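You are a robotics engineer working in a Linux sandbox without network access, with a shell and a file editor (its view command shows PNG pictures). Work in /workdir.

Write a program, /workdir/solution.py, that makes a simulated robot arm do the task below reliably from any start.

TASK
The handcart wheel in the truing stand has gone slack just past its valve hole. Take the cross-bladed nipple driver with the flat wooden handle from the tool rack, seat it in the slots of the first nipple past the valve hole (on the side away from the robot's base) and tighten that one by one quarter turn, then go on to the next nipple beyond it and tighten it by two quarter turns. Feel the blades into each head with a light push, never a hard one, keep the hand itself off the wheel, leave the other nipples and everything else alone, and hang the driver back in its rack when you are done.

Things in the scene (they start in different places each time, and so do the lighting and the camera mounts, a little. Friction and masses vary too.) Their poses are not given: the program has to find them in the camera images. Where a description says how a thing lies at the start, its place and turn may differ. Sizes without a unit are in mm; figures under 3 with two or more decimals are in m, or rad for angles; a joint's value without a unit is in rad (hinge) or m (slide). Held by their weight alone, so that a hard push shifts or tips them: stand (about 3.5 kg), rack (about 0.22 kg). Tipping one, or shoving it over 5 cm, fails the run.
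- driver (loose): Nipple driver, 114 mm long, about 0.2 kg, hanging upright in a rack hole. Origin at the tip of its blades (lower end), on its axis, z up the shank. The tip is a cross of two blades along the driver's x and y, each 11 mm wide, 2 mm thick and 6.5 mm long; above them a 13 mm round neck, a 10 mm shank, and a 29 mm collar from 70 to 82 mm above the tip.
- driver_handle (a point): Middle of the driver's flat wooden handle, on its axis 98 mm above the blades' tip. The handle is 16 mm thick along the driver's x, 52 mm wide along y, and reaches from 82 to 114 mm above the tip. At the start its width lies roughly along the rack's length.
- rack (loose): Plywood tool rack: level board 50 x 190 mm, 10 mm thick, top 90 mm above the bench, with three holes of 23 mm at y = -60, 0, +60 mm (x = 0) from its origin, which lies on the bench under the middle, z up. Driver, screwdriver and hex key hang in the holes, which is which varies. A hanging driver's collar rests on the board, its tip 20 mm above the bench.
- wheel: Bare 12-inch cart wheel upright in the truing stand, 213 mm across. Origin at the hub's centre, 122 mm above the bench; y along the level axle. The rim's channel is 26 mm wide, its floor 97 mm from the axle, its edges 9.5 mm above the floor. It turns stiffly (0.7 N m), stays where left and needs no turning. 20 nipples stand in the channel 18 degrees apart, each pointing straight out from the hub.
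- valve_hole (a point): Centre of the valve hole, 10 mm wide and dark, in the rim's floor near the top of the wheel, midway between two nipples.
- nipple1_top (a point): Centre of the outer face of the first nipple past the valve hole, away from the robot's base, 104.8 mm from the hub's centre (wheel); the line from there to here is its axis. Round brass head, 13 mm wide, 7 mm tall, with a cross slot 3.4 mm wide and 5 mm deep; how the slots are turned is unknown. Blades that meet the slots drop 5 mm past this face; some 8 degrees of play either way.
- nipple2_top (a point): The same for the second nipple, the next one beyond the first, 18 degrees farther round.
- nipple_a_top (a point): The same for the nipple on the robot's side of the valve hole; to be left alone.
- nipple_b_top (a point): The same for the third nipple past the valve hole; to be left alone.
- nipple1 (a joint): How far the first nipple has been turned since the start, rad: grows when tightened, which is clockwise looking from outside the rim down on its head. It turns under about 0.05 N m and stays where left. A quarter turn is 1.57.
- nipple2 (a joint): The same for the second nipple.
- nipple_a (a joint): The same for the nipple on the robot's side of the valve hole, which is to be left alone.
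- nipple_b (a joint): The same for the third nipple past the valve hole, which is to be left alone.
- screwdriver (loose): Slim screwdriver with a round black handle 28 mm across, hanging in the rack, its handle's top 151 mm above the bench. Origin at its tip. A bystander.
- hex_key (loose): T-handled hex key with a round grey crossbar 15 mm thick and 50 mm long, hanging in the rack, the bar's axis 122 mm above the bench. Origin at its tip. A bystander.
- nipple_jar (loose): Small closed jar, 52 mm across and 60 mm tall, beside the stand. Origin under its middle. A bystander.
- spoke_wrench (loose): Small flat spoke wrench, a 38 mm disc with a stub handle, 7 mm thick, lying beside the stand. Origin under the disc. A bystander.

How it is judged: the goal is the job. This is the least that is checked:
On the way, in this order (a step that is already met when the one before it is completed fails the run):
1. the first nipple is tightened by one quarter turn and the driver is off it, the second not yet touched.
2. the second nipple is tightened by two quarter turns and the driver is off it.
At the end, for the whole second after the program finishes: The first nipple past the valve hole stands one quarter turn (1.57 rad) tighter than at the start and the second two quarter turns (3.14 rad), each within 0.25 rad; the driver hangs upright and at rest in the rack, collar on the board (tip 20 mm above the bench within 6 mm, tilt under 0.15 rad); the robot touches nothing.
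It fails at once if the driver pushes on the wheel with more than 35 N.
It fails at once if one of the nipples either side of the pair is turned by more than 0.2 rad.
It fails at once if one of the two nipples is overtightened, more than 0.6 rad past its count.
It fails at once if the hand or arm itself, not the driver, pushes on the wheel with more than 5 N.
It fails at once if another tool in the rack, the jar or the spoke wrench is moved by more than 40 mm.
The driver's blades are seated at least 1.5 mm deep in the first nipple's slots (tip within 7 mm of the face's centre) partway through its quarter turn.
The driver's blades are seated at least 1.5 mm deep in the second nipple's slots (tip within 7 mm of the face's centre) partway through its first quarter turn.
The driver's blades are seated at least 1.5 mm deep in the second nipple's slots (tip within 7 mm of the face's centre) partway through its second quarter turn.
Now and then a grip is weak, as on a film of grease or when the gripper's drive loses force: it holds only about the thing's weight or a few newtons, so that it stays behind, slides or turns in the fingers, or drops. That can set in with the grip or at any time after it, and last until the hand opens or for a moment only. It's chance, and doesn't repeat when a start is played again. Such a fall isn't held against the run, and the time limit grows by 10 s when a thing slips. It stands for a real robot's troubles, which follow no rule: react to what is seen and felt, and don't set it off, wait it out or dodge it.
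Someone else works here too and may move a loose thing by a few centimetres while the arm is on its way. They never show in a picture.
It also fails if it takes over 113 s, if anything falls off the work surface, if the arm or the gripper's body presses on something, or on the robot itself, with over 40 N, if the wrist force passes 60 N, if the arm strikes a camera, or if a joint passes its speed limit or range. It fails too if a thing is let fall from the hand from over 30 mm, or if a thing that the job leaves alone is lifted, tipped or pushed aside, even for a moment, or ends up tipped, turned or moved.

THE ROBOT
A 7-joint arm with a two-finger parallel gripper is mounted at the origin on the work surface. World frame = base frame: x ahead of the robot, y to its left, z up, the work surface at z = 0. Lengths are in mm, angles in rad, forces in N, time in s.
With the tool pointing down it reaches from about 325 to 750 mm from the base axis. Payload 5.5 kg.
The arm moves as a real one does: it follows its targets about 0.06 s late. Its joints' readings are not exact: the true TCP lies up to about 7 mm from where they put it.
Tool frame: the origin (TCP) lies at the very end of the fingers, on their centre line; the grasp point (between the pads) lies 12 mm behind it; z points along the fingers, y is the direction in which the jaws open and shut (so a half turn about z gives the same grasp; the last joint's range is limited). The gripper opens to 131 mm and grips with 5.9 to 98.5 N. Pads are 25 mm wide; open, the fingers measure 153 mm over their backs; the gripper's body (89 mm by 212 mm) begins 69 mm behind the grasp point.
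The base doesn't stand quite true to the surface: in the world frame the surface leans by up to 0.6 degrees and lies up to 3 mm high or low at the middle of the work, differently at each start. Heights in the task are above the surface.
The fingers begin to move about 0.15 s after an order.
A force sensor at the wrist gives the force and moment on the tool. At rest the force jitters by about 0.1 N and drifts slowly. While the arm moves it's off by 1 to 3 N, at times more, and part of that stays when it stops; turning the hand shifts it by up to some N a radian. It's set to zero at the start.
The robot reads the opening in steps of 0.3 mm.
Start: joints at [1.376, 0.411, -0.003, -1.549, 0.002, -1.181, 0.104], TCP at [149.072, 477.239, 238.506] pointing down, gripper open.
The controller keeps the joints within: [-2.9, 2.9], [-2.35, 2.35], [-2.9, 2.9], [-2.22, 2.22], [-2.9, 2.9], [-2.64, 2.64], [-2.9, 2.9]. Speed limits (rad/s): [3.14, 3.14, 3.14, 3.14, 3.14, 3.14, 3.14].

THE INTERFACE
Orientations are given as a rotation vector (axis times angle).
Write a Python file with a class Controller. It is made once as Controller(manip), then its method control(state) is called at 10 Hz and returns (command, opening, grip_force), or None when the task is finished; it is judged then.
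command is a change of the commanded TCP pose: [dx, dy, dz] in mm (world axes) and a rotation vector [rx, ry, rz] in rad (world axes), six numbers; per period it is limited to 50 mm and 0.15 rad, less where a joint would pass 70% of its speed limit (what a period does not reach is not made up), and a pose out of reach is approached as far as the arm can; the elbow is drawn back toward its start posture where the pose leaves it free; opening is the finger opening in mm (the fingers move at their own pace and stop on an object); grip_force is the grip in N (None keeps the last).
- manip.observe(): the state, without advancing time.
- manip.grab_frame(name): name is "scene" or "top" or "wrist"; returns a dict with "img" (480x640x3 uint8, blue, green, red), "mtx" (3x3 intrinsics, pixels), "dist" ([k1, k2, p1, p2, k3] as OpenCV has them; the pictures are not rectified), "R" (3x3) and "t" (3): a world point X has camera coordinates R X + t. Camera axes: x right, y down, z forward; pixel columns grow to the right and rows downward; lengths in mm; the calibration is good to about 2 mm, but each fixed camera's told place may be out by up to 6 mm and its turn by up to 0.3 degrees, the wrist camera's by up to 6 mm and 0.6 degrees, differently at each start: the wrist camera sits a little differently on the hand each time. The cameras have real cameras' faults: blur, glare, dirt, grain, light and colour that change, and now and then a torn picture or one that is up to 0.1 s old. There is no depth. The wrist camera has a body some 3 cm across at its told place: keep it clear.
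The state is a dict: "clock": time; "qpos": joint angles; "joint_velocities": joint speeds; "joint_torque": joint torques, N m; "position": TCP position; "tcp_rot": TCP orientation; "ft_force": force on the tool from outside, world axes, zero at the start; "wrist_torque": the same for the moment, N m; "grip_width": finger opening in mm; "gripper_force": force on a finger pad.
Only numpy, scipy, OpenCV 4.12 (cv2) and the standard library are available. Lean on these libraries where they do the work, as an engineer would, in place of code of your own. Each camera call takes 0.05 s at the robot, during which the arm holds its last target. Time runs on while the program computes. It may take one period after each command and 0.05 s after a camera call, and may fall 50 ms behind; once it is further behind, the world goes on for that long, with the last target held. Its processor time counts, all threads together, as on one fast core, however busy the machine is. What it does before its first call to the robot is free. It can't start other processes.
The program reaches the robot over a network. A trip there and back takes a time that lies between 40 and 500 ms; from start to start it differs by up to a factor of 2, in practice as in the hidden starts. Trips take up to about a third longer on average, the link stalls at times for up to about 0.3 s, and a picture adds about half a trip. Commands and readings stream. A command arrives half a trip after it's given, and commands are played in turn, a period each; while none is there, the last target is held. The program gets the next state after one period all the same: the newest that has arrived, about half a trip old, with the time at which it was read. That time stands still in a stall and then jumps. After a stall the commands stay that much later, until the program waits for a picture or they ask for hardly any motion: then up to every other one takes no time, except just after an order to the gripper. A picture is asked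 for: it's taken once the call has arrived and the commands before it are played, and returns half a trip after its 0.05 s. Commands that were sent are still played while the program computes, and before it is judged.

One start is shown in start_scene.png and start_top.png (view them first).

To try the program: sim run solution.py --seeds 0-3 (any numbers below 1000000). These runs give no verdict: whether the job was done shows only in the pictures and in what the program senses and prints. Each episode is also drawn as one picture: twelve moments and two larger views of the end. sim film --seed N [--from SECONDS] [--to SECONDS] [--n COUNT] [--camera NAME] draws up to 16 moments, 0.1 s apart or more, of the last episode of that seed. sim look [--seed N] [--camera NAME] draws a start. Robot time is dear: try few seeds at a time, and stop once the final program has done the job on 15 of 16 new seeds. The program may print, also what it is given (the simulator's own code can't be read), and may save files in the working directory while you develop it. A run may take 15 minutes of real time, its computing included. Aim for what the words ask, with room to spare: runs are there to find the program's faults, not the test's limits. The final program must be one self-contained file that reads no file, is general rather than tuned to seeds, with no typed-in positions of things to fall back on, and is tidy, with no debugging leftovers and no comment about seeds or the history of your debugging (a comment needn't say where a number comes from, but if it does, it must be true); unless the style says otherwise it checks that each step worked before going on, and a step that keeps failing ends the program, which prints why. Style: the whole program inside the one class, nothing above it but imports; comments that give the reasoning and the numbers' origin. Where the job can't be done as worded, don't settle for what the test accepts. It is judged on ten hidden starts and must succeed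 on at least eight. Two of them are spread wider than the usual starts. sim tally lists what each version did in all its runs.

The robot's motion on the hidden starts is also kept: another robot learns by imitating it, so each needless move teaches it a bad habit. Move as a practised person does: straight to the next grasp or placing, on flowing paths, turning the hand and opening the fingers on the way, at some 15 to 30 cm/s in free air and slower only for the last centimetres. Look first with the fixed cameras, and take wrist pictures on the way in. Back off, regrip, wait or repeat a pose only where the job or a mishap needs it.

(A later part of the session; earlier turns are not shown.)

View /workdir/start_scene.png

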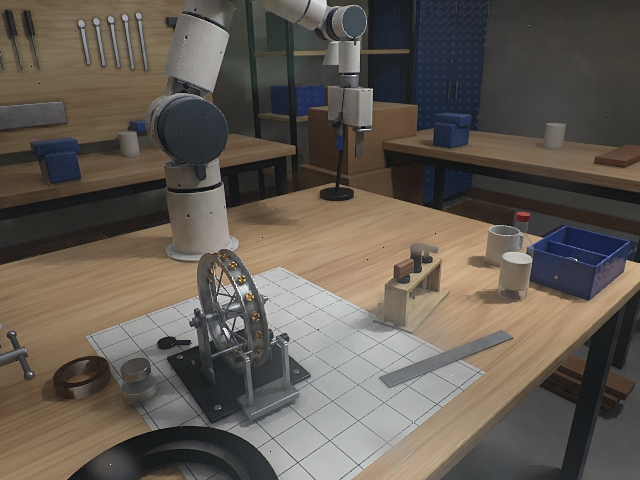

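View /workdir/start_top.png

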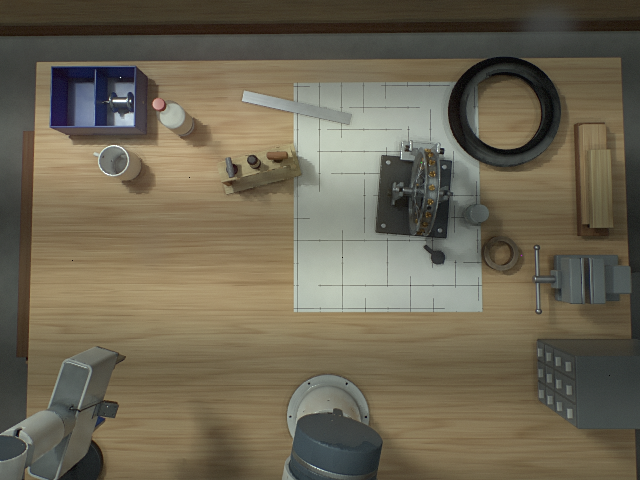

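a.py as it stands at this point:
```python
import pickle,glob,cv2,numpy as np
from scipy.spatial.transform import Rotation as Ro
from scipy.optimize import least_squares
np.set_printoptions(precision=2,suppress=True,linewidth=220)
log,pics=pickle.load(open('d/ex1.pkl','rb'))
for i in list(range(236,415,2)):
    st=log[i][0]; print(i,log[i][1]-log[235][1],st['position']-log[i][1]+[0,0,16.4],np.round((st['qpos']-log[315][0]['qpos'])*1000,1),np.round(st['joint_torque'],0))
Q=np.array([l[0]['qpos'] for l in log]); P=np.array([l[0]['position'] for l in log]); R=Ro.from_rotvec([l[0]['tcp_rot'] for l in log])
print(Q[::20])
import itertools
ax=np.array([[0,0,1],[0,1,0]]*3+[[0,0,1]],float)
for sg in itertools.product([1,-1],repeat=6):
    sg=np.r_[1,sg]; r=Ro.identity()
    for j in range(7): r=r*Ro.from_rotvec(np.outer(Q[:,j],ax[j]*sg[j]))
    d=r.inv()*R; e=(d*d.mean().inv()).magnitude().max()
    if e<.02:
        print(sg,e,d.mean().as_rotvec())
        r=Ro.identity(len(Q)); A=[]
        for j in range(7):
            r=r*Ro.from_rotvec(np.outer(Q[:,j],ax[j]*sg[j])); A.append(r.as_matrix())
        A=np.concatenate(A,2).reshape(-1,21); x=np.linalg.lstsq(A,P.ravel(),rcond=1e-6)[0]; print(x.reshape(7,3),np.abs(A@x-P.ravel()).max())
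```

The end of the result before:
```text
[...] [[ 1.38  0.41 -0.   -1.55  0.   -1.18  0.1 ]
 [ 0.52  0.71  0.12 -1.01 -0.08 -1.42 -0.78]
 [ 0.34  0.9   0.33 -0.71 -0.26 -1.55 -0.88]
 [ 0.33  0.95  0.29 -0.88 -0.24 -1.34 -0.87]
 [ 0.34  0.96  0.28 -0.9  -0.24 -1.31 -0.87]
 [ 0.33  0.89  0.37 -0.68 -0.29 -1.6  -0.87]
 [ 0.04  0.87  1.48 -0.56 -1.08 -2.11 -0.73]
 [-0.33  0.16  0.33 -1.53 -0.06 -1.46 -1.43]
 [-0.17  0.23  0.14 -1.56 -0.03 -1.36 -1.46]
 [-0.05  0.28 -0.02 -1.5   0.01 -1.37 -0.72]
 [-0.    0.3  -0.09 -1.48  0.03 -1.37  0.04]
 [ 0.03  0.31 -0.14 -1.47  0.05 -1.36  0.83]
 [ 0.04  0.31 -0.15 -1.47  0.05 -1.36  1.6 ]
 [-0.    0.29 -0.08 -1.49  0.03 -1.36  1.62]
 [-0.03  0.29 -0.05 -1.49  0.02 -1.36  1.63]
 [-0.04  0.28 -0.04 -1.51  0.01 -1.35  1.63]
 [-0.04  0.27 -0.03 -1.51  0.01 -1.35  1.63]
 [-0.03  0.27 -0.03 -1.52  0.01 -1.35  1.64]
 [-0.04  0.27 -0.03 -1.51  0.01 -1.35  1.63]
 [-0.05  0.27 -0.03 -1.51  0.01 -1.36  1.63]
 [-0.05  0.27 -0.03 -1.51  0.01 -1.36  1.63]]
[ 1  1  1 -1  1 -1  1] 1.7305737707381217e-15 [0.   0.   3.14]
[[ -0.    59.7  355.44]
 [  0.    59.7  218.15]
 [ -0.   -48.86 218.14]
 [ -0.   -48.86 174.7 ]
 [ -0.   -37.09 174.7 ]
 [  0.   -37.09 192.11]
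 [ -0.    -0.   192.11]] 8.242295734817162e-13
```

```bash
cd /workdir; cat > vis.py <<'E'
import itertools
import cv2
import numpy as np
from scipy import ndimage
from scipy.optimize import least_squares
from scipy.spatial.transform import Rotation


class V:
    PITCH = np.radians(18)
    @staticmethod
    def project(frame, points):
        points = np.asarray(points, float)
        x, y, z = (points.reshape(-1, 3) @ frame["R"].T + frame["t"]).T
        x, y = x / z, y / z
        k1, k2, p1, p2, k3 = np.ravel(frame["dist"])
        r2 = x * x + y * y
        g = 1 + r2 * (k1 + r2 * (k2 + r2 * k3))
        u = x * g + 2 * p1 * x * y + p2 * (r2 + 2 * x * x)
        v = y * g + 2 * p2 * x * y + p1 * (r2 + 2 * y * y)
        m = frame["mtx"]
        return np.stack([m[0, 0] * u + m[0, 2], m[1, 1] * v + m[1, 2]], -1).reshape(points.shape[:-1] + (2,))

    @staticmethod
    def eye(frame):
        return -frame["R"].T @ frame["t"]

    def at_height(self, frame, pixels, z):
        flat = cv2.undistortPoints(np.asarray(pixels, float).reshape(-1, 1, 2), frame["mtx"], frame["dist"])[:, 0]
        rays = np.c_[flat, np.ones(len(flat))] @ frame["R"]
        eye = self.eye(frame)
        return eye + rays * ((z - eye[2]) / rays[:, 2:])

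    @staticmethod
    def sample(image, pixels):
        return ndimage.map_coordinates(image, [pixels[..., 1], pixels[..., 0]], order=1, mode="nearest")

    def plan_view(self, frame, image, xs, ys, z):
        gx, gy = np.meshgrid(xs, ys, indexing="ij")
        px = self.project(frame, np.dstack([gx, gy, np.full(gx.shape, float(z))])).astype(np.float32)
        return cv2.remap(image, px, None, cv2.INTER_LINEAR, borderMode=cv2.BORDER_REPLICATE)

    @staticmethod
    def logs(frame, blur):
        return np.log(cv2.GaussianBlur(frame["img"].astype(np.float32), (0, 0), blur) + 12).transpose(2, 0, 1)

    @staticmethod
    def spokes(yaw, angles):
        angles, yaw = np.broadcast_arrays(angles, yaw)
        return np.stack([np.sin(angles) * np.cos(yaw), np.sin(angles) * np.sin(yaw), np.cos(angles)], -1)

    def find_wheel(self, frame):
        b, g, r = self.logs(frame, 0.6)
        scale = frame["mtx"][0, 0] / (self.eye(frame)[2] - 222)
        blob = lambda im, s: cv2.GaussianBlur(im, (0, 0), s * scale) - cv2.GaussianBlur(im, (0, 0), 2.2 * s * scale)
        brass = blob((r + g) / 2 - b, 3.5)
        v, u = np.nonzero(brass == ndimage.maximum_filter(brass, 5))
        pts = self.at_height(frame, np.c_[u, v], 220)
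        reach = np.hypot(pts[:, 0], pts[:, 1])
        order = [i for i in np.argsort(-brass[v, u]) if 250 < reach[i] < 850 and pts[i, 0] > 150][:120]
        pts, px = pts[order], np.c_[u, v][order]
        d = pts[None] - pts[:, None]
        i, j = np.nonzero((np.abs(np.linalg.norm(d, axis=2) - 31) < 5) & (np.einsum("ijk,ik->ij", d[..., :2], pts[:, :2]) > 0))
        turns = np.array([-.14, -.07, 0, .07, .14])
        yaw = (np.arctan2(d[i, j, 1], d[i, j, 0])[:, None] + turns)[:, :, None]
        phase = np.radians(np.arange(-18, 1, 3.0))[None, None]
        mid = self.at_height(frame, (px[i] + px[j]) / 2, 221)[:, None, None]
        hub = mid - 100 * self.spokes(yaw, phase + self.PITCH / 2)
        hub[..., 2] = 122
        ks = np.arange(-3, 4) * self.PITCH
        ring = lambda off: self.sample(brass, self.project(frame, hub[..., None, :] + 101.5 * self.spokes(yaw[..., None], phase[..., None] + ks + off)))
        on = ring(0) - ring(self.PITCH / 2)
        score = np.sort(on, -1)[..., :5].mean(-1)
        a, t, p = np.unravel_index(score.argmax(), score.shape)
        x = np.r_[hub[a, t, p, :2], yaw[a, t, 0], phase[0, 0, p]]
        model = lambda x, ang, rad: self.project(frame, np.r_[x[:2], 122] + rad * self.spokes(x[2], x[3] + ang))
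        for _ in range(2):
            seen = []
            for q in model(x, ks, 101.5):
                for _ in range(3):
                    grid = q + np.mgrid[-3:4, -3:4].reshape(2, -1).T * 2 * scale
                    w = np.clip(self.sample(brass, grid), 0, None) ** 2 + 1e-9
                    q = w @ grid / w.sum()
                seen.append(q)
            fit = least_squares(lambda x: (model(x, ks, 101.5) - seen).ravel(), x, loss="soft_l1", f_scale=0.4, x_scale=[1, 1, .01, .01])
            x = fit.x
        gaps = (np.arange(-3, 4) + .5) * self.PITCH
        gaps = gaps[np.abs(gaps + x[3]) < 0.75]
        dark = -blob((b + g + r) / 3, 2.5)
        near = np.mgrid[-1:2, -1:2].reshape(2, -1).T * 1.2 * scale
        depth = self.sample(dark, model(x, gaps, 97)[:, None] + near).max(1)
        first = x[3] + gaps[depth.argmax()] + self.PITCH / 2
        self.dbg = (score.max(), np.sqrt(np.mean(fit.fun ** 2)), depth)
        return np.r_[x[:2], 122], x[2], first

    def find_driver(self, frame):
        b, g, r = self.logs(frame, 0.7)
        step = 2.5
        xs, ys = np.arange(200, 820, step), np.arange(-400, 600, step)
        cells = np.mgrid[-16:17, -16:17] * step
        def response(image, z, inside, around):
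            return image, z
        def bar(yaw, length, width):
            a = np.abs(cells[0] * np.cos(yaw) + cells[1] * np.sin(yaw))
            c = np.abs(cells[1] * np.cos(yaw) - cells[0] * np.sin(yaw))
            inside = (a < length / 2 - 2) & (c < width / 2 - 2)
            around = (a < length / 2 + 8) & (c < width / 2 + 12) & ~((a < length / 2 + 2) & (c < width / 2 + 3))
            return (inside / inside.sum() - around / around.sum()).astype(np.float32)
        red = self.plan_view(frame, r - g, xs, ys, 128)
        grey = self.plan_view(frame, b - r, xs, ys, 122)
        black = self.plan_view(frame, -r, xs, ys, 138)
        rad = np.hypot(*cells)
        disc = ((rad < 11) / (rad < 11).sum() - ((rad > 20) & (rad < 30)) / ((rad > 20) & (rad < 30)).sum()).astype(np.float32)
        sat = lambda m, full: np.tanh(m / full)
        screw = ndimage.maximum_filter(sat(cv2.filter2D(black, -1, disc), 0.6), 3)
        best = (-9,)
        for yaw in np.radians(np.arange(0, 180, 7.5)):
            handle = sat(cv2.filter2D(red, -1, bar(yaw, 52, 16)), 0.15)
            key = ndimage.maximum_filter(sat(cv2.filter2D(grey, -1, bar(yaw + np.pi / 2, 46, 15)), 0.25), 3)
            pitch = 60 / step * np.array([np.cos(yaw), np.sin(yaw)])
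            shift = lambda m, k: np.roll(m, -np.round(k * pitch).astype(int), (0, 1))
            for hole, s, k in itertools.permutations((-1, 0, 1)):
                total = np.clip(handle, 0, 1) * np.clip(shift(screw, s - hole), 0, 1) * np.clip(shift(key, k - hole), 0, 1)
                at = np.unravel_index(total.argmax(), total.shape)
                if total[at] > best[0]:
                    best = (total[at], xs[at[0]], ys[at[1]], yaw, hole, s, k)
        return best
E
cat > a.py <<'E'
import pickle,glob,cv2,numpy as np,time
from vis import V
np.set_printoptions(precision=2,suppress=True,linewidth=220)
v=V(); o=[]
for f in sorted(glob.glob('d/p*.pkl')):
    fr=pickle.load(open(f,'rb'))['top']; t=time.time()
    hub,yaw,first=v.find_wheel(fr); t1=time.time(); d=v.find_driver(fr)
    a=first+v.PITCH; w=hub+575*v.spokes(yaw,a)-[0,0,355]
    print(hub,'yaw %.0f first %.1f wrist %.0f'%(np.degrees(yaw),np.degrees(first),np.linalg.norm(w)),'%.3f %.2f'%v.dbg[:2],v.dbg[2],np.array(d),'%.2f %.2f'%(t1-t,time.time()-t1))
    im=cv2.resize(fr['img'][100:300,160:480],None,fx=2,fy=2)
    P=lambda X:tuple(((v.project(fr,X)-[160,100])*2+.5).astype(int))
    for k in (0,1): cv2.circle(im,P(hub+104*v.spokes(yaw,first+k*v.PITCH)),7,(0,0,255) if k==0 else (255,0,0))
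    e=26*np.array([np.cos(d[3]),np.sin(d[3]),0]); c=np.array([d[1],d[2],132]); cv2.line(im,P(c-e),P(c+e),(0,255,0))
    o.append(im)
cv2.imwrite('z1.png',np.vstack([np.hstack(o[i:i+3]) for i in range(0,12,3)]))
E
python3 a.py
```

View /workdir/z1.png

```text
[472.82 -84.15 122.  ] yaw -7 first -11.7 wrist 640 0.215 0.23 [-0.03  0.25 -0.11 -0.07 -0.02] [  0.39 670.   265.     1.7    1.     0.    -1.  ] 0.03 0.25
[ 616.47 -124.62  122.  ] yaw -29 first -5.0 wrist 822 0.056 0.19 [-0.03  0.12 -0.05 -0.01  0.01] [  0.2  567.5  287.5    1.31   1.     0.    -1.  ] 0.02 0.26
[ 485.86 -266.64  122.  ] yaw -12 first -5.1 wrist 753 0.161 0.43 [-0.02  0.24 -0.09 -0.05 -0.01] [  0.49 580.   157.5    1.7    1.    -1.     0.  ] 0.02 0.26
[572.68 -85.23 122.  ] yaw -38 first -7.4 wrist 751 0.205 0.35 [-0.05  0.29 -0.12 -0.06  0.  ] [  0.52 492.5  337.5    1.31   0.    -1.     1.  ] 0.02 0.26
[ 592.29 -179.68  122.  ] yaw -11 first 1.7 wrist 868 0.180 0.37 [-0.07  0.28 -0.08 -0.  ] [  0.53 482.5  237.5    1.7    1.    -1.     0.  ] 0.03 0.27
[ 455.07 -279.33  122.  ] yaw -27 first -10.1 wrist 699 0.226 0.21 [-0.01  0.27 -0.08 -0.07  0.  ] [  0.58 527.5  260.     1.18   0.     1.    -1.  ] 0.02 0.25
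[ 520.26 -186.85  122.  ] yaw -14 first -5.4 wrist 753 0.190 0.35 [-0.    0.24 -0.1  -0.06 -0.01] [  0.33 585.    70.     1.31  -1.     1.     0.  ] 0.02 0.25
[ 474.21 -221.44  122.  ] yaw -0 first -4.7 wrist 724 0.224 0.46 [-0.1   0.32 -0.09 -0.04 -0.02] [  0.4  692.5  140.     1.44   0.     1.    -1.  ] 0.02 0.26
[ 658.81 -135.13  122.  ] yaw -11 first -14.5 wrist 786 0.212 0.40 [-0.02  0.29 -0.07 -0.11 -0.02] [  0.31 732.5  575.     1.57  -1.     1.     0.  ] 0.02 0.26
[471.02  -9.95 122.  ] yaw -21 first -11.6 wrist 630 0.210 0.24 [-0.03  0.21 -0.09 -0.12 -0.02] [  0.24 487.5  167.5    1.18  -1.     0.     1.  ] 0.02 0.25
[497.64 -70.   122.  ] yaw -3 first -9.7 wrist 675 0.191 0.21 [-0.05  0.31 -0.06 -0.14  0.01] [  0.51 567.5  107.5    1.44  -1.     1.     0.  ] 0.02 0.27
[640.69 -56.33 122.  ] yaw 7 first -14.4 wrist 759 0.220 0.35 [-0.01  0.25 -0.11 -0.11 -0.01] [  0.51 552.5  162.5    1.83  -1.     1.     0.  ] 0.02 0.26
```

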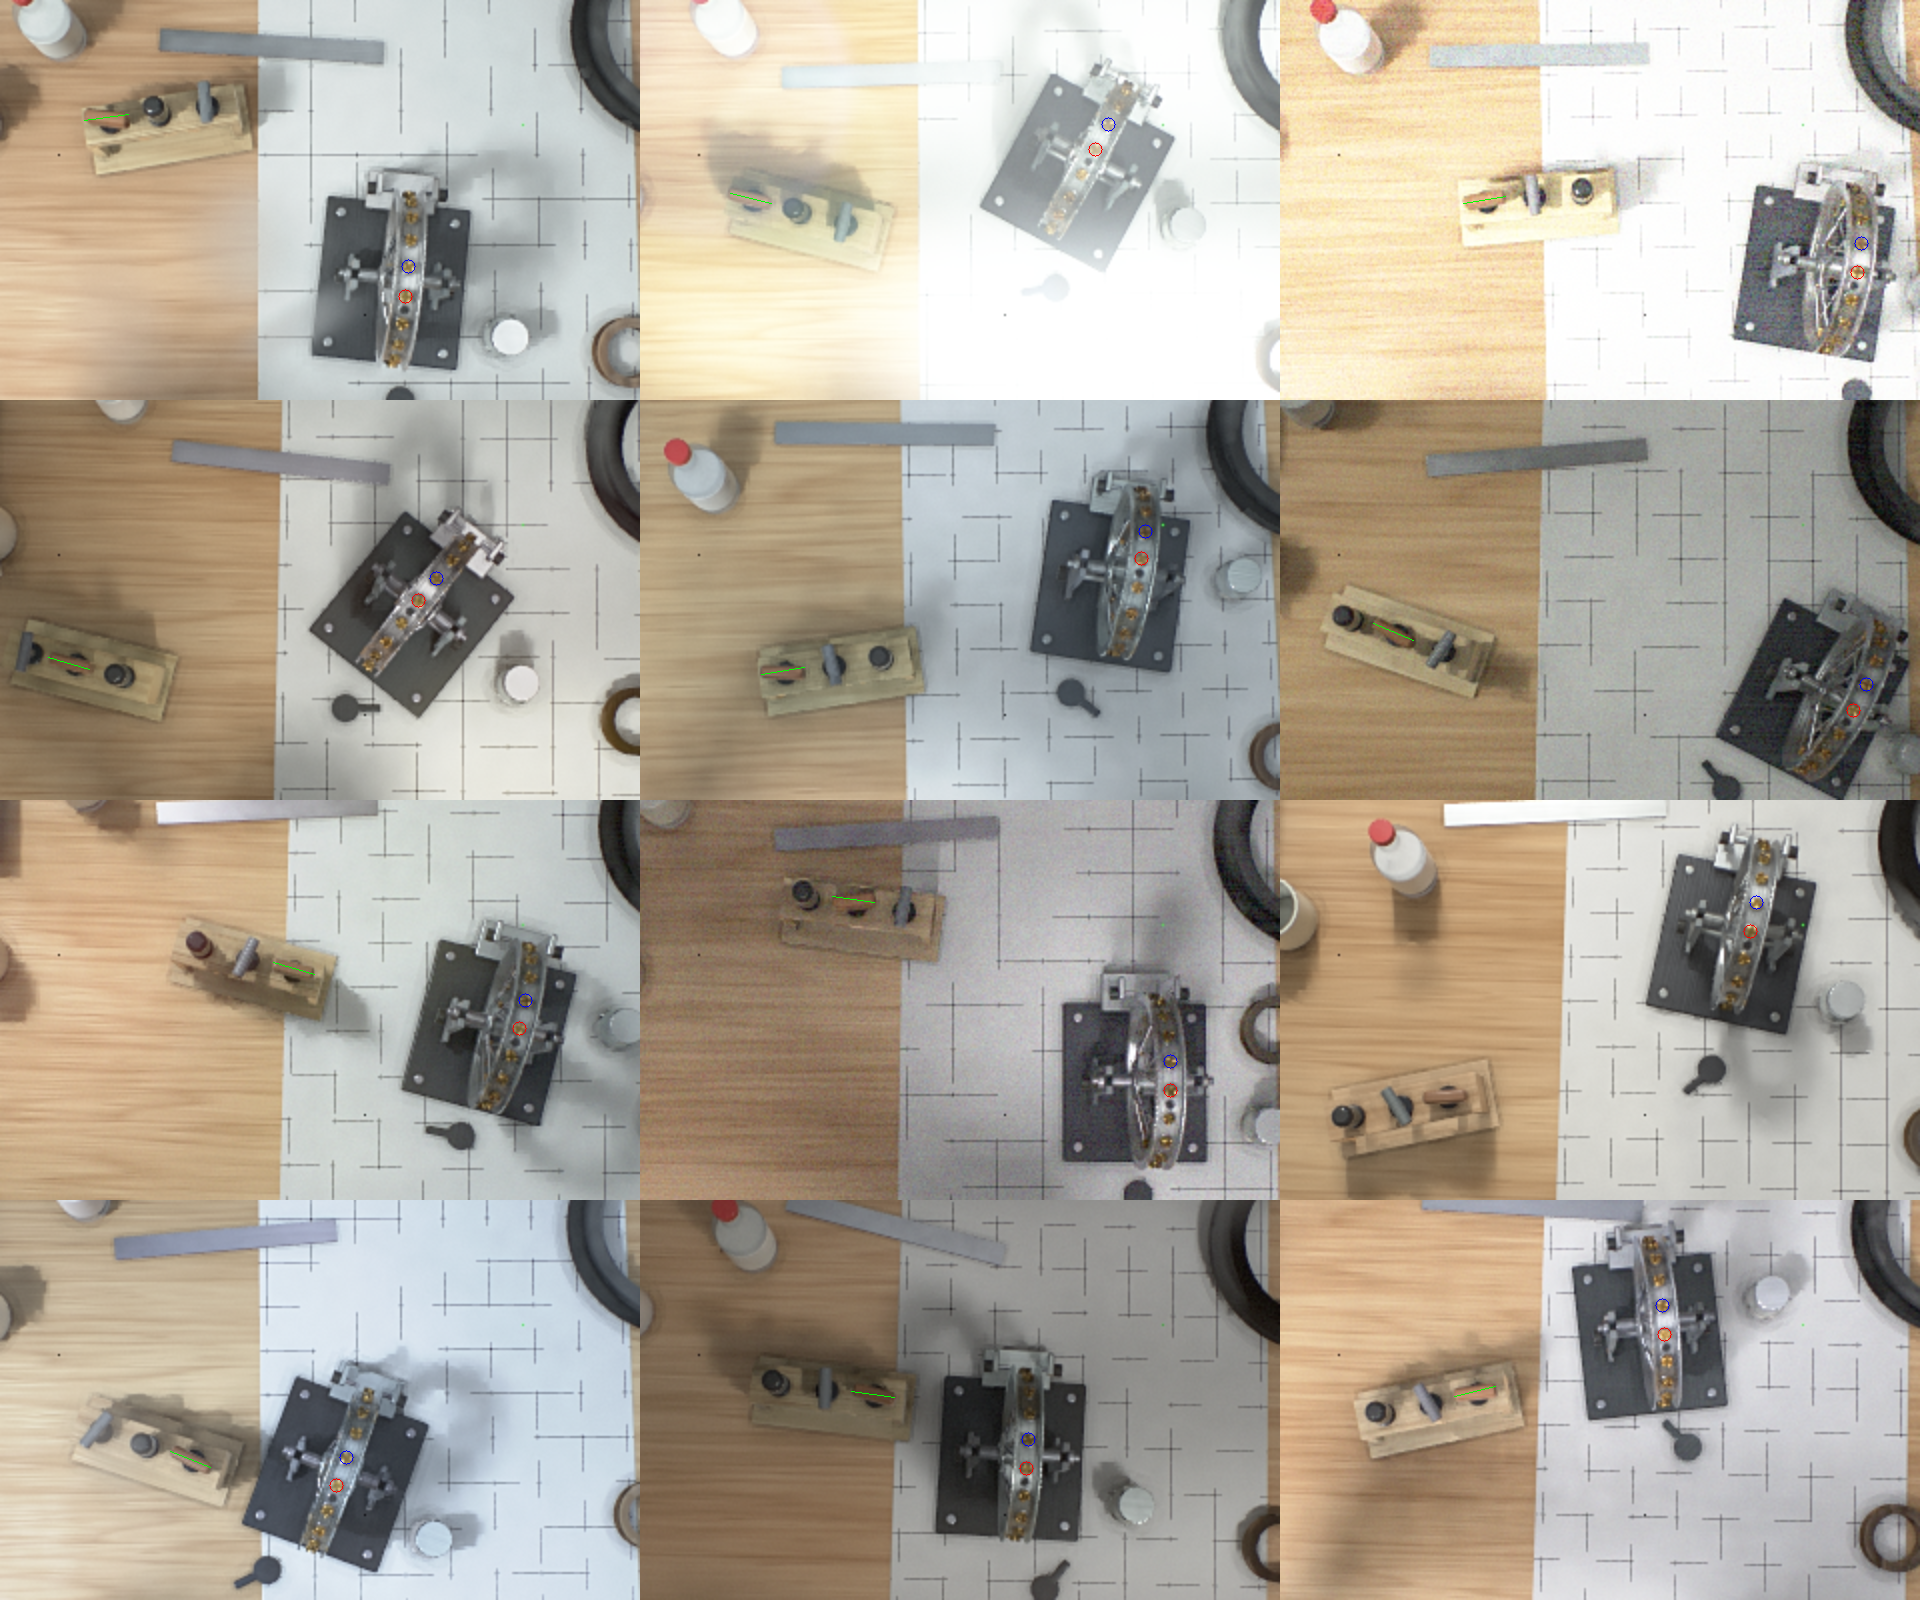

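```bash
cd /workdir; cat > kin.py <<'E'
import numpy as np
from scipy.spatial.transform import Rotation as Ro
AX=np.array([[0,0,1],[0,1,0],[0,0,1],[0,-1,0],[0,0,1],[0,-1,0],[0,0,1]],float)
L=np.array([[0,59.7,355.44],[0,59.7,218.15],[0,-48.86,218.14],[0,-48.86,174.7],[0,-37.09,174.7],[0,-37.09,192.11],[0,0,192.11]])
def fk(q):
    R=np.eye(3); p=np.zeros(3); os=[];zs=[]
    for j in range(7):
        os.append(p.copy()); zs.append(R@AX[j]); R=R@Ro.from_rotvec(AX[j]*q[j]).as_matrix(); p=p+R@L[j]
    zs=np.array(zs); J=np.r_[np.cross(zs,p-np.array(os)).T,zs.T]
    return p,R@np.diag([-1,-1,1.]),J
E
cat > a.py <<'E'
import pickle,glob,numpy as np
from kin import *
from vis import V
from scipy.optimize import least_squares
np.set_printoptions(precision=2,suppress=True,linewidth=220)
v=V()
for f in sorted(glob.glob('d/p*.pkl')):
    fr=pickle.load(open(f,'rb'))['top']
    hub,yaw,first=v.find_wheel(fr); n=v.spokes(yaw,first+v.PITCH); tip=hub+101*n
    out=[]
    for q3 in (0,1,-1):
        def res(q):
            p,R,J=fk(np.r_[q,0]); return np.r_[(p+86*R[:,2]-tip),(R[:,2]+n)*20,(q[2]-q3)*.01]
        r=least_squares(res,[-.2,.7,q3,-.8,-q3*.7,-1.5]); p,R,J=fk(np.r_[r.x,0])
        out.append('%s mis %.1f'%(r.x,np.degrees(np.arccos(min(1,-R[:,2]@n)))))
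    print(f,'%.0f'%np.degrees(first+v.PITCH),*out)
log,pics=pickle.load(open('d/ex1.pkl','rb'))
for i in range(106,126): print(log[i][0]['qpos'],log[i][0]['joint_velocities'],log[i][0]['position'],log[i][1])
E
python3 a.py
```

```text
d/p0_863.pkl 6 [-0.07  0.46 -0.   -1.27  0.01 -1.52] mis 0.0 [-0.8   0.27  1.   -1.61 -0.19 -1.5 ] mis 0.0 [ 0.27  0.91 -1.   -0.98  0.68 -1.66] mis 0.0
d/p10_2563.pkl 13 [-0.56  0.99  1.62 -0.48 -1.17 -2.29] mis 0.0 [-0.56  0.99  1.62 -0.48 -1.17 -2.29] mis 0.0 [-0.54  1.24 -1.63  0.44  1.87 -2.04] mis 0.9
d/p11_2557.pkl 13 [-0.37  0.85  0.   -0.63 -0.04 -1.88] mis 0.0 [-0.87  0.65  1.   -1.08 -0.5  -1.88] mis 0.0 [-0.28  1.16 -1.   -0.38  0.81 -1.97] mis 0.0
d/p1_1046.pkl 11 [-0.15  0.83  0.   -0.62  0.1  -1.85] mis 0.0 [-0.65  0.64  1.   -1.07 -0.38 -1.8 ] mis 0.0 [-0.06  1.14 -1.   -0.37  0.95 -1.96] mis 0.0
d/p2_1042.pkl 20 [-0.61  1.05  1.83 -0.51 -1.46 -2.36] mis 7.1 [-0.61  1.05  1.83 -0.51 -1.46 -2.36] mis 7.1 [-0.55  1.24 -1.67  0.44  1.8  -2.03] mis 7.9
d/p3_1045.pkl 8 [-0.45  0.64  0.   -0.98  0.   -1.66] mis 0.0 [-1.08  0.46  1.   -1.36 -0.34 -1.65] mis 0.0 [-0.24  1.03 -1.   -0.7   0.77 -1.8 ] mis 0.0
d/p4_1047.pkl 13 [-0.25  0.85  0.   -0.62 -0.   -1.89] mis 0.0 [-0.74  0.65  1.   -1.07 -0.46 -1.87] mis 0.0 [-0.16  1.16 -1.   -0.37  0.85 -1.98] mis 0.0
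d/p5_1776.pkl 13 [-0.27  0.74 -0.   -0.85 -0.06 -1.78] mis 0.0 [-0.84  0.56  1.   -1.25 -0.44 -1.79] mis 0.0 [-0.11  1.1  -1.   -0.57  0.73 -1.88] mis 0.0
d/p6_1779.pkl 4 [-0.13  1.04 -0.   -0.19  0.   -1.97] mis 0.0 [-0.52  0.76  1.   -0.82 -0.61 -1.86] mis 0.0 [-0.16  1.22 -1.   -0.08  0.98 -1.95] mis 0.0
d/p7_1773.pkl 6 [ 0.04  0.44  0.   -1.3   0.04 -1.51] mis 0.0 [-0.71  0.24  1.   -1.63 -0.13 -1.47] mis 0.0 [ 0.4   0.88 -1.   -1.01  0.7  -1.66] mis 0.0
d/p8_1782.pkl 8 [-0.04  0.57  0.   -1.1   0.   -1.61] mis 0.0 [-0.7   0.39  1.   -1.47 -0.28 -1.6 ] mis 0.0 [ 0.23  0.98 -1.   -0.82  0.72 -1.76] mis 0.0
d/p9_2560.pkl 4 [ 0.    0.86 -0.   -0.56 -0.01 -1.78] mis 0.0 [-0.48  0.65  1.   -1.04 -0.53 -1.75] mis 0.0 [ 0.07  1.15 -1.   -0.32  0.89 -1.87] mis 0.0
[ 0.32  0.89  0.38 -0.68 -0.3  -1.61 -0.87] [-0.01 -0.    0.01 -0.01 -0.01  0.    0.01] [670.84 265.2  231.31] [668.88 265.32 230.  ]
[ 0.32  0.89  0.38 -0.68 -0.3  -1.61 -0.87] [-0.   -0.    0.01 -0.02 -0.01 -0.    0.01] [670.49 265.05 231.02] [668.88 265.32 233.92]
[ 0.32  0.89  0.39 -0.68 -0.3  -1.61 -0.87] [ 0.  0. -0. -0. -0. -0.  0.] [669.79 264.89 230.38] [668.88 265.32 244.56]
[ 0.32  0.89  0.39 -0.68 -0.3  -1.61 -0.87] [-0.   -0.    0.02  0.   -0.01 -0.   -0.  ] [669.76 264.87 230.35] [668.88 265.32 260.24]
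[ 0.32  0.89  0.39 -0.68 -0.3  -1.62 -0.87] [ 0.    0.01  0.1   0.17 -0.06 -0.24  0.  ] [668.05 264.67 231.53] [668.88 265.32 279.28]
[ 0.32  0.89  0.41 -0.64 -0.31 -1.65 -0.87] [-0.   -0.02  0.19  0.44 -0.17 -0.42  0.  ] [668.45 264.75 242.81] [668.88 265.32 300.  ]
[ 0.32  0.89  0.43 -0.59 -0.34 -1.7  -0.87] [ 0.    0.01  0.32  0.62 -0.28 -0.62 -0.02] [669.36 264.24 259.87] [668.88 265.32 320.72]
[ 0.32  0.89  0.46 -0.54 -0.36 -1.75 -0.87] [ 0.01  0.    0.44  0.83 -0.42 -0.74 -0.05] [670.02 263.55 277.19] [668.88 265.32 339.76]
[ 0.32  0.9   0.55 -0.4  -0.45 -1.87 -0.88] [-0.04  0.17  1.28  1.05 -1.29 -1.01 -0.06] [672.35 260.14 307.54] [668.88 265.32 355.44]
[ 0.31  0.91  0.73 -0.33 -0.62 -1.96 -0.89] [-0.28 -0.    2.33  0.45 -1.97 -0.83  0.  ] [671.84 262.29 322.47] [668.88 265.32 366.08]
[ 0.25  0.9   0.98 -0.35 -0.8  -2.02 -0.86] [-0.74 -0.16  2.2  -0.55 -1.5  -0.42  0.36] [669.43 269.09 327.67] [668.88 265.32 370.  ]
[ 0.17  0.89  1.2  -0.41 -0.95 -2.06 -0.82] [-0.77 -0.12  2.18 -0.55 -1.48 -0.48  0.38] [670.16 264.44 339.97] [667.31 262.8  370.  ]
[ 0.1   0.89  1.41 -0.46 -1.09 -2.11 -0.79] [-0.58  0.04  1.81 -0.4  -1.19 -0.4   0.24] [670.89 262.29 351.66] [662.8  255.59 370.  ]
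[ 0.07  0.89  1.52 -0.48 -1.16 -2.14 -0.77] [-0.27  0.02  0.79 -0.3  -0.45 -0.17  0.25] [671.55 262.05 360.53] [655.68 244.2  370.  ]
[ 0.04  0.87  1.48 -0.56 -1.08 -2.11 -0.73] [-0.22 -0.3  -1.1  -0.74  1.43  0.54  0.23] [668.37 265.17 354.25] [646.28 229.17 370.  ]
[ 0.03  0.84  1.36 -0.61 -0.95 -2.05 -0.72] [-0.08 -0.55 -1.63 -0.67  1.64  0.7   0.14] [665.57 258.16 352.84] [634.93 211.01 370.  ]
[ 0.    0.77  1.21 -0.72 -0.78 -1.97 -0.7 ] [-0.33 -0.61 -1.01 -1.01  1.28  0.74  0.04] [657.88 244.57 355.95] [621.94 190.25 370.  ]
[-0.02  0.72  1.14 -0.79 -0.69 -1.91 -0.7 ] [-0.37 -0.62 -0.84 -1.02  1.11  0.72  0.  ] [651.05 234.16 356.68] [607.66 167.4  370.  ]
[-0.07  0.64  1.04 -0.91 -0.57 -1.82 -0.72] [-0.36 -0.63 -0.72 -0.95  0.9   0.66 -0.24] [637.39 211.77 357.05] [592.39 142.98 370.  ]
[-0.11  0.58  0.98 -1.   -0.49 -1.76 -0.74] [-0.3  -0.57 -0.6  -0.76  0.67  0.51 -0.3 ] [624.67 190.91 357.71] [576.47 117.52 370.  ]
```

```bash
cd /workdir; cat > a.py <<'E'
import pickle,glob,numpy as np,cv2
from vis import V
from scipy.spatial.transform import Rotation as Ro
v=V(); o=[]
for f in sorted(glob.glob('d/p*.pkl')):
    d=pickle.load(open(f,'rb')); fr=d['wrist']; st=d['st']; R=Ro.from_rotvec(st['tcp_rot']).as_matrix()
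    im=cv2.resize(fr['img'],None,fx=3,fy=3,interpolation=cv2.INTER_CUBIC)
    for sx in (-1,1):
        for sy in (-1,1):
            p=v.project(fr,st['position']+R@[12.5*sx,65.5*sy,0]); cv2.circle(im,tuple((p*3+1).astype(int)),3,(0,255,0),-1)
    o.append(np.hstack([im[750:1110,450:720],im[750:1110,1440:1800]])); print(fr['mtx'].ravel(),fr['dist'])
cv2.imwrite('z1.png',np.vstack([np.hstack(o[i:i+3]) for i in range(0,12,3)]))
E
python3 a.py
```

View /workdir/z1.png

```text
[436.37333333   0.         319.5          0.         437.66666667
 239.5          0.           0.           1.        ] [-0.07777  0.055    0.       0.       0.     ]
[436.37333333   0.         319.5          0.         437.66666667
 239.5          0.           0.           1.        ] [-0.07777  0.055    0.       0.       0.     ]
[436.37333333   0.         319.5          0.         437.66666667
 239.5          0.           0.           1.        ] [-0.07777  0.055    0.       0.       0.     ]
[436.37333333   0.         319.5          0.         437.66666667
 239.5          0.           0.           1.        ] [-0.07777  0.055    0.       0.       0.     ]
[436.37333333   0.         319.5          0.         437.66666667
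 239.5          0.           0.           1.        ] [-0.07777  0.055    0.       0.       0.     ]
[436.37333333   0.         319.5          0.         437.66666667
 239.5          0.           0.           1.        ] [-0.07777  0.055    0.       0.       0.     ]
[436.37333333   0.         319.5          0.         437.66666667
 239.5          0.           0.           1.        ] [-0.07777  0.055    0.       0.       0.     ]
[436.37333333   0.         319.5          0.         437.66666667
 239.5          0.           0.           1.        ] [-0.07777  0.055    0.       0.       0.     ]
[436.37333333   0.         319.5          0.         437.66666667
 239.5          0.           0.           1.        ] [-0.07777  0.055    0.       0.       0.     ]
[436.37333333   0.         319.5          0.         437.66666667
 239.5          0.           0.           1.        ] [-0.07777  0.055    0.       0.       0.     ]
[436.37333333   0.         319.5          0.         437.66666667
 239.5          0.           0.           1.        ] [-0.07777  0.055    0.       0.       0.     ]
[436.37333333   0.         319.5          0.         437.66666667
 239.5          0.           0.           1.        ] [-0.07777  0.055    0.       0.       0.     ]
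```

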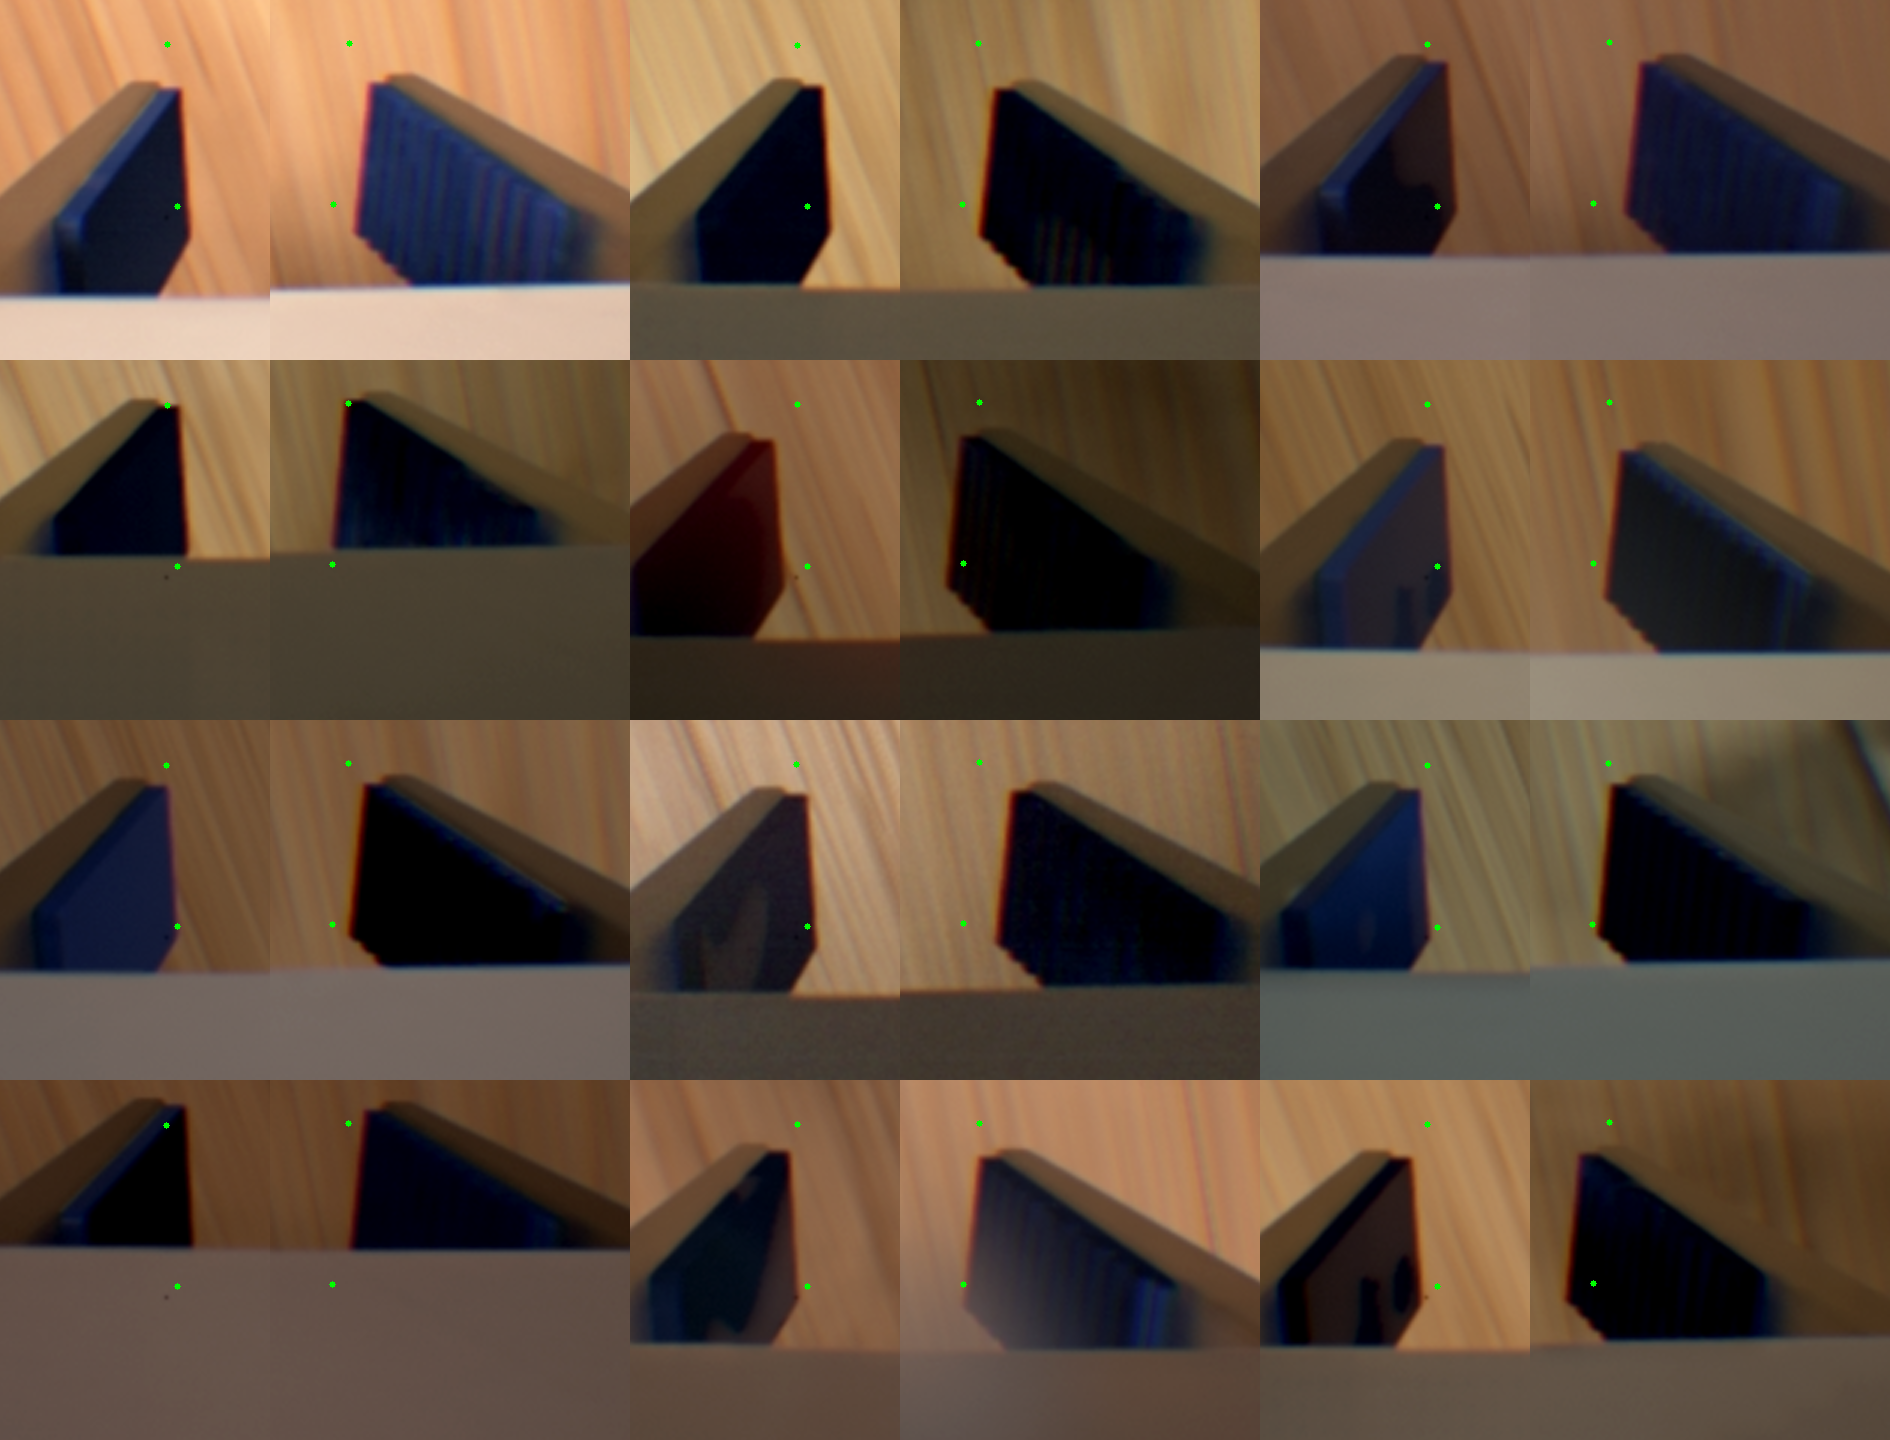

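```bash
cd /workdir; python3 - <<'E'
s=open('vis.py').read()
s=s[:s.index('    def find_driver')]
s+='''
    @staticmethod
    def bar(cells, yaw, length, width, margin):
        a = np.abs(cells[0] * np.cos(yaw) + cells[1] * np.sin(yaw))
        c = np.abs(cells[1] * np.cos(yaw) - cells[0] * np.sin(yaw))
        inside = (a < length / 2 - 2) & (c < width / 2 - 2)
        around = (a < length / 2 + margin) & (c < width / 2 + margin) & ~((a < length / 2 + 2) & (c < width / 2 + 3))
        return (inside / inside.sum() - around / around.sum()).astype(np.float32)

    def handle_map(self, red, black, cells, yaw):
        a = cells[0] * np.cos(yaw) + cells[1] * np.sin(yaw)
        c = cells[1] * np.cos(yaw) - cells[0] * np.sin(yaw)
        cheeks = (np.hypot(a, c) < 14.5) & (np.abs(c) > 8)
        board = (np.hypot(a, c) > 19) & (np.abs(a) < 26) & (np.abs(c) > 10) & (np.abs(c) < 23)
        collar = (cheeks / cheeks.sum() - board / board.sum()).astype(np.float32)
        soft = lambda m, full: np.tanh(np.clip(m, 0, None) / full)
        return soft(cv2.filter2D(red, -1, self.bar(cells, yaw, 52, 16, 11)), 0.15) * soft(cv2.filter2D(black, -1, collar), 0.25)

    def find_driver(self, frame):
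        b, g, r = self.logs(frame, 0.7)
        step = 2.5
        xs, ys = np.arange(200, 850, step), np.arange(-450, 600, step)
        cells = np.mgrid[-16:17, -16:17] * step
        reach = np.hypot(xs[:, None], ys)
        view = lambda im, z: self.plan_view(frame, im, xs, ys, z)
        soft = lambda m, full: ndimage.maximum_filter(np.tanh(np.clip(m, 0, None) / full), 3)
        red, grey, collars = view(r - g, 128), view(b - r, 122), view(-r, 104)
        rad = np.hypot(*cells)
        ring = (rad > 20) & (rad < 30)
        disc = ((rad < 11) / (rad < 11).sum() - ring / ring.sum()).astype(np.float32)
        screw = soft(cv2.filter2D(view(-r, 138), -1, disc), 0.6)
        found = []
        for yaw in np.radians(np.arange(0, 180, 10)):
            handle = self.handle_map(red, collars, cells, yaw) * ((reach > 280) & (reach < 800))
            key = soft(cv2.filter2D(grey, -1, self.bar(cells, yaw + np.pi / 2, 46, 15, 11)), 0.25)
            pitch = 60 / step * np.array([np.cos(yaw), np.sin(yaw)])
            shift = lambda m, k: np.roll(m, -np.round(k * pitch).astype(int), (0, 1))
            for hole, s, k in itertools.permutations((-1, 0, 1)):
                total = handle * shift(screw, s - hole) * shift(key, k - hole)
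                at = np.unravel_index(total.argmax(), total.shape)
                found.append((total[at], xs[at[0]], ys[at[1]], yaw))
        best = max(found)
        self.dbg = max([f[0] for f in found if np.hypot(f[1]-best[1], f[2]-best[2]) > 25] + [0])
        return best

    @staticmethod
    def peak(values):
        i = int(np.clip(np.argmax(values), 1, len(values) - 2))
        a, b, c = values[i - 1:i + 2]
        return i + float(np.clip(0.5 * (a - c) / min(a - 2 * b + c, -1e-12), -1, 1))

    def calibrate(self, frame, state):
        hand = Rotation.from_rotvec(state["tcp_rot"]).as_matrix()
        turn, place = frame["R"] @ hand, hand.T @ (self.eye(frame) - state["position"])
        self.told = (turn, place)
        green = frame["img"][..., 1].astype(np.float32)
        def view(x):
            R = Rotation.from_rotvec([0, 0, x[3]]).as_matrix() @ turn
            return dict(frame, R=R, t=-R @ (place + x[:3]))
        half = state["grip_width"] / 2
        corners = np.array([[11.5, -half, 0], [11.5, half, 0]])
        steps = np.arange(-22, 22.1, 0.25)
        def edge(points, direction):
            profile = self.sample(green, points[:, None] + steps[:, None] * direction).mean(0)
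            return steps[0] + 0.25 * self.peak(ndimage.gaussian_filter1d(np.log(profile + 40), 3, order=1))
        seen = []
        for corner in corners:
            inward = np.array([-np.sign(corner[1]), 0.0])
            near, far = self.project(view(np.zeros(4)), [corner, corner - [23, 0, 0]])
            along = (far - near) / np.linalg.norm(far - near)
            near = near + inward * edge(near + np.arange(17, 30)[:, None] * along, inward)
            seen.append(near - along * edge(near - np.array([2, 3, 4])[:, None] * inward, -along))
        x = least_squares(lambda x: (self.project(view(x), corners) - seen).ravel(), np.zeros(4)).x
        self.mount = (view(x)["R"], place + x[:3])
        return x

    def corrected(self, frame):
        hand = frame["R"].T @ self.told[0]
        tcp = self.eye(frame) - hand @ self.told[1]
        R = self.mount[0] @ hand.T
        return dict(frame, R=R, t=-R @ (tcp + hand @ self.mount[1]), hand=hand, tcp=tcp)

    def edge_offsets(self, image, points, normals, reach):
        steps = np.arange(-reach, reach + 0.1, 0.25)
        along = normals @ [[0, 1], [-1, 0]]
        at = points[:, None, None] + steps[:, None, None] * normals[:, None, None] + np.arange(-1, 2)[:, None] * along[:, None, None]
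        profiles = np.stack([self.sample(c, at).mean(2) for c in image])
        slope = np.linalg.norm(ndimage.gaussian_filter1d(profiles, 2.5, axis=2, order=1, mode="nearest"), axis=0)
        return np.array([steps[0] + 0.25 * self.peak(s) for s in slope]), 4 * slope.max(1)

    def handle_outline(self, frame, x):
        """Points and outward normals"""
        c, s = np.cos(x[3]), np.sin(x[3])
        box = np.array([[c, -s, 0], [s, c, 0], [0, 0, 1]])
        eye = box.T @ (self.eye(frame) - x[:3])
        half, bevel = np.array([26, 8, 16.0]), 3.0
        points, outward = [], []
        for k, spots in ((0, np.linspace(-3, 3, 5)), (1, np.r_[-21:-13:2, 15:22:2, -9:10:3])):
            for side in (-1, 1):
                up = 1 if side * eye[k] < half[k] else -1
                p = np.zeros((len(spots), 3))
                p[:, 1 - k], p[:, k], p[:, 2] = spots, side * (half[k] - bevel), up * (half[2] - bevel)
                n = np.cross(p - eye, np.eye(3)[1 - k])
                n *= np.sign(n[:, k:k + 1]) * side / np.linalg.norm(n, axis=1, keepdims=True)
                points.append(p + bevel * n)
                outward.append(p + (bevel + 1) * n)
        a, b = (self.project(frame, np.vstack(p) @ box.T + x[:3]) for p in (points, outward))
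        return a, (b - a) / np.linalg.norm(b - a, axis=1, keepdims=True)

    def fit_handle(self, frame, guess, yaw):
        b, g, r = self.logs(frame, 1.0)
        step = 1.5
        xs, ys = guess[0] + np.arange(-100, 100, step), guess[1] + np.arange(-100, 100, step)
        cells = np.mgrid[-26:27, -26:27] * step
        red, black = self.plan_view(frame, r - g, xs, ys, 128), self.plan_view(frame, -r, xs, ys, 102)
        yaws = yaw + np.radians(np.arange(-42, 43, 6))
        maps = np.array([self.handle_map(red, black, cells, y) for y in yaws])
        k, i, j = np.unravel_index(maps.argmax(), maps.shape)
        x = np.array([xs[i], ys[j], 118, yaws[k]])
        x0 = x.copy()
        b, g, r = self.logs(frame, 0.5)
        colour = [r - g, 0.3 * r]
        for reach in (9, 5, 2.5):
            points, normals = self.handle_outline(frame, x)
            seen = points + normals * self.edge_offsets(colour, points, normals, reach)[0][:, None]
            miss = lambda x: np.r_[((self.handle_outline(frame, x)[0] - seen) * normals).sum(1), (x[2] - 118) / 15]
            fit = least_squares(miss, x, loss="cauchy", f_scale=reach / 5, x_scale=[1, 1, 3, 0.03])
            x = fit.x
        self.dbg = (maps.max(), x0, np.median(np.abs(fit.fun)), seen)
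        return x
'''
open('vis.py','w').write(s)
E
cat > a.py <<'E'
import pickle,glob,cv2,numpy as np,time
from vis import V
np.set_printoptions(precision=2,suppress=True,linewidth=220)
v=V(); o=[]
for f in sorted(glob.glob('d/p*.pkl'))[::-1]:
    d=pickle.load(open(f,'rb')); t=time.time(); r=v.find_driver(d['top'])
    print(np.array(r),'%.2f %.2f'%(v.dbg,time.time()-t),v.calibrate(d['wrist'],d['st'])*[1,1,1,57.3])
log,pics=pickle.load(open('d/ex1.pkl','rb'))
for k in (1,2):
    fr=v.corrected(pics[k][1]); t=time.time(); x=v.fit_handle(fr,[680,250],1.7); print(x,v.dbg[:3],time.time()-t)
    im=cv2.resize(fr['img'],None,fx=5,fy=5,interpolation=cv2.INTER_CUBIC)
    for p in v.handle_outline(fr,x)[0]: cv2.circle(im,tuple((p*5+2).astype(int)),2,(0,255,0),-1)
    for p in v.dbg[3]: cv2.circle(im,tuple((p*5+2).astype(int)),1,(255,0,0),-1)
    o.append(im[950:1700,1500:2000])
cv2.imwrite('z1.png',np.hstack(o))
E
python3 a.py
```

View /workdir/z1.png

```text
[  0.43 552.5  162.5    1.75] 0.11 0.28 [ 4.5   3.19 -1.91 -0.18]
[  0.43 567.5  107.5    1.4 ] 0.07 0.27 [2.69 0.74 2.49 0.48]
[  0.23 487.5  167.5    1.22] 0.08 0.27 [-3.29 -2.49 -1.07  0.45]
[  0.26 445.   215.     1.75] 0.15 0.27 [ 1.63  0.52  2.84 -0.12]
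[  0.33 692.5  140.     1.4 ] 0.12 0.27 [ 1.71 -2.52  5.57 -0.08]
[  0.28 587.5   72.5    1.4 ] 0.16 0.27 [ 1.07 -0.92  3.6   0.06]
[  0.57 525.   257.5    1.22] 0.15 0.27 [ 5.49 -2.2   0.11  0.51]
[  0.48 482.5  237.5    1.75] 0.06 0.27 [ 3.63  3.26  1.97 -0.16]
[  0.49 492.5  335.     1.4 ] 0.16 0.27 [-0.18 -0.79 -2.94 -0.29]
[  0.41 582.5  157.5    1.57] 0.05 0.27 [ 0.94 -3.47  2.73  0.16]
[  0.13 570.   290.     1.22] 0.01 0.26 [ 5.65 -3.16 -0.23  0.3 ]
[  0.32 670.   265.     1.75] 0.08 0.27 [ 4.47 -2.14  2.77 -0.21]
[666.07 257.82 105.22   1.44] (np.float32(0.87050986), array([667.  , 262.5 , 118.  ,   1.49]), np.float64(0.2549398056143874)) 0.0685582160949707
[666.07 258.01 106.     1.43] (np.float32(0.8818961), array([667.  , 262.5 , 118.  ,   1.49]), np.float64(0.3679713694255291)) 0.06976318359375
```

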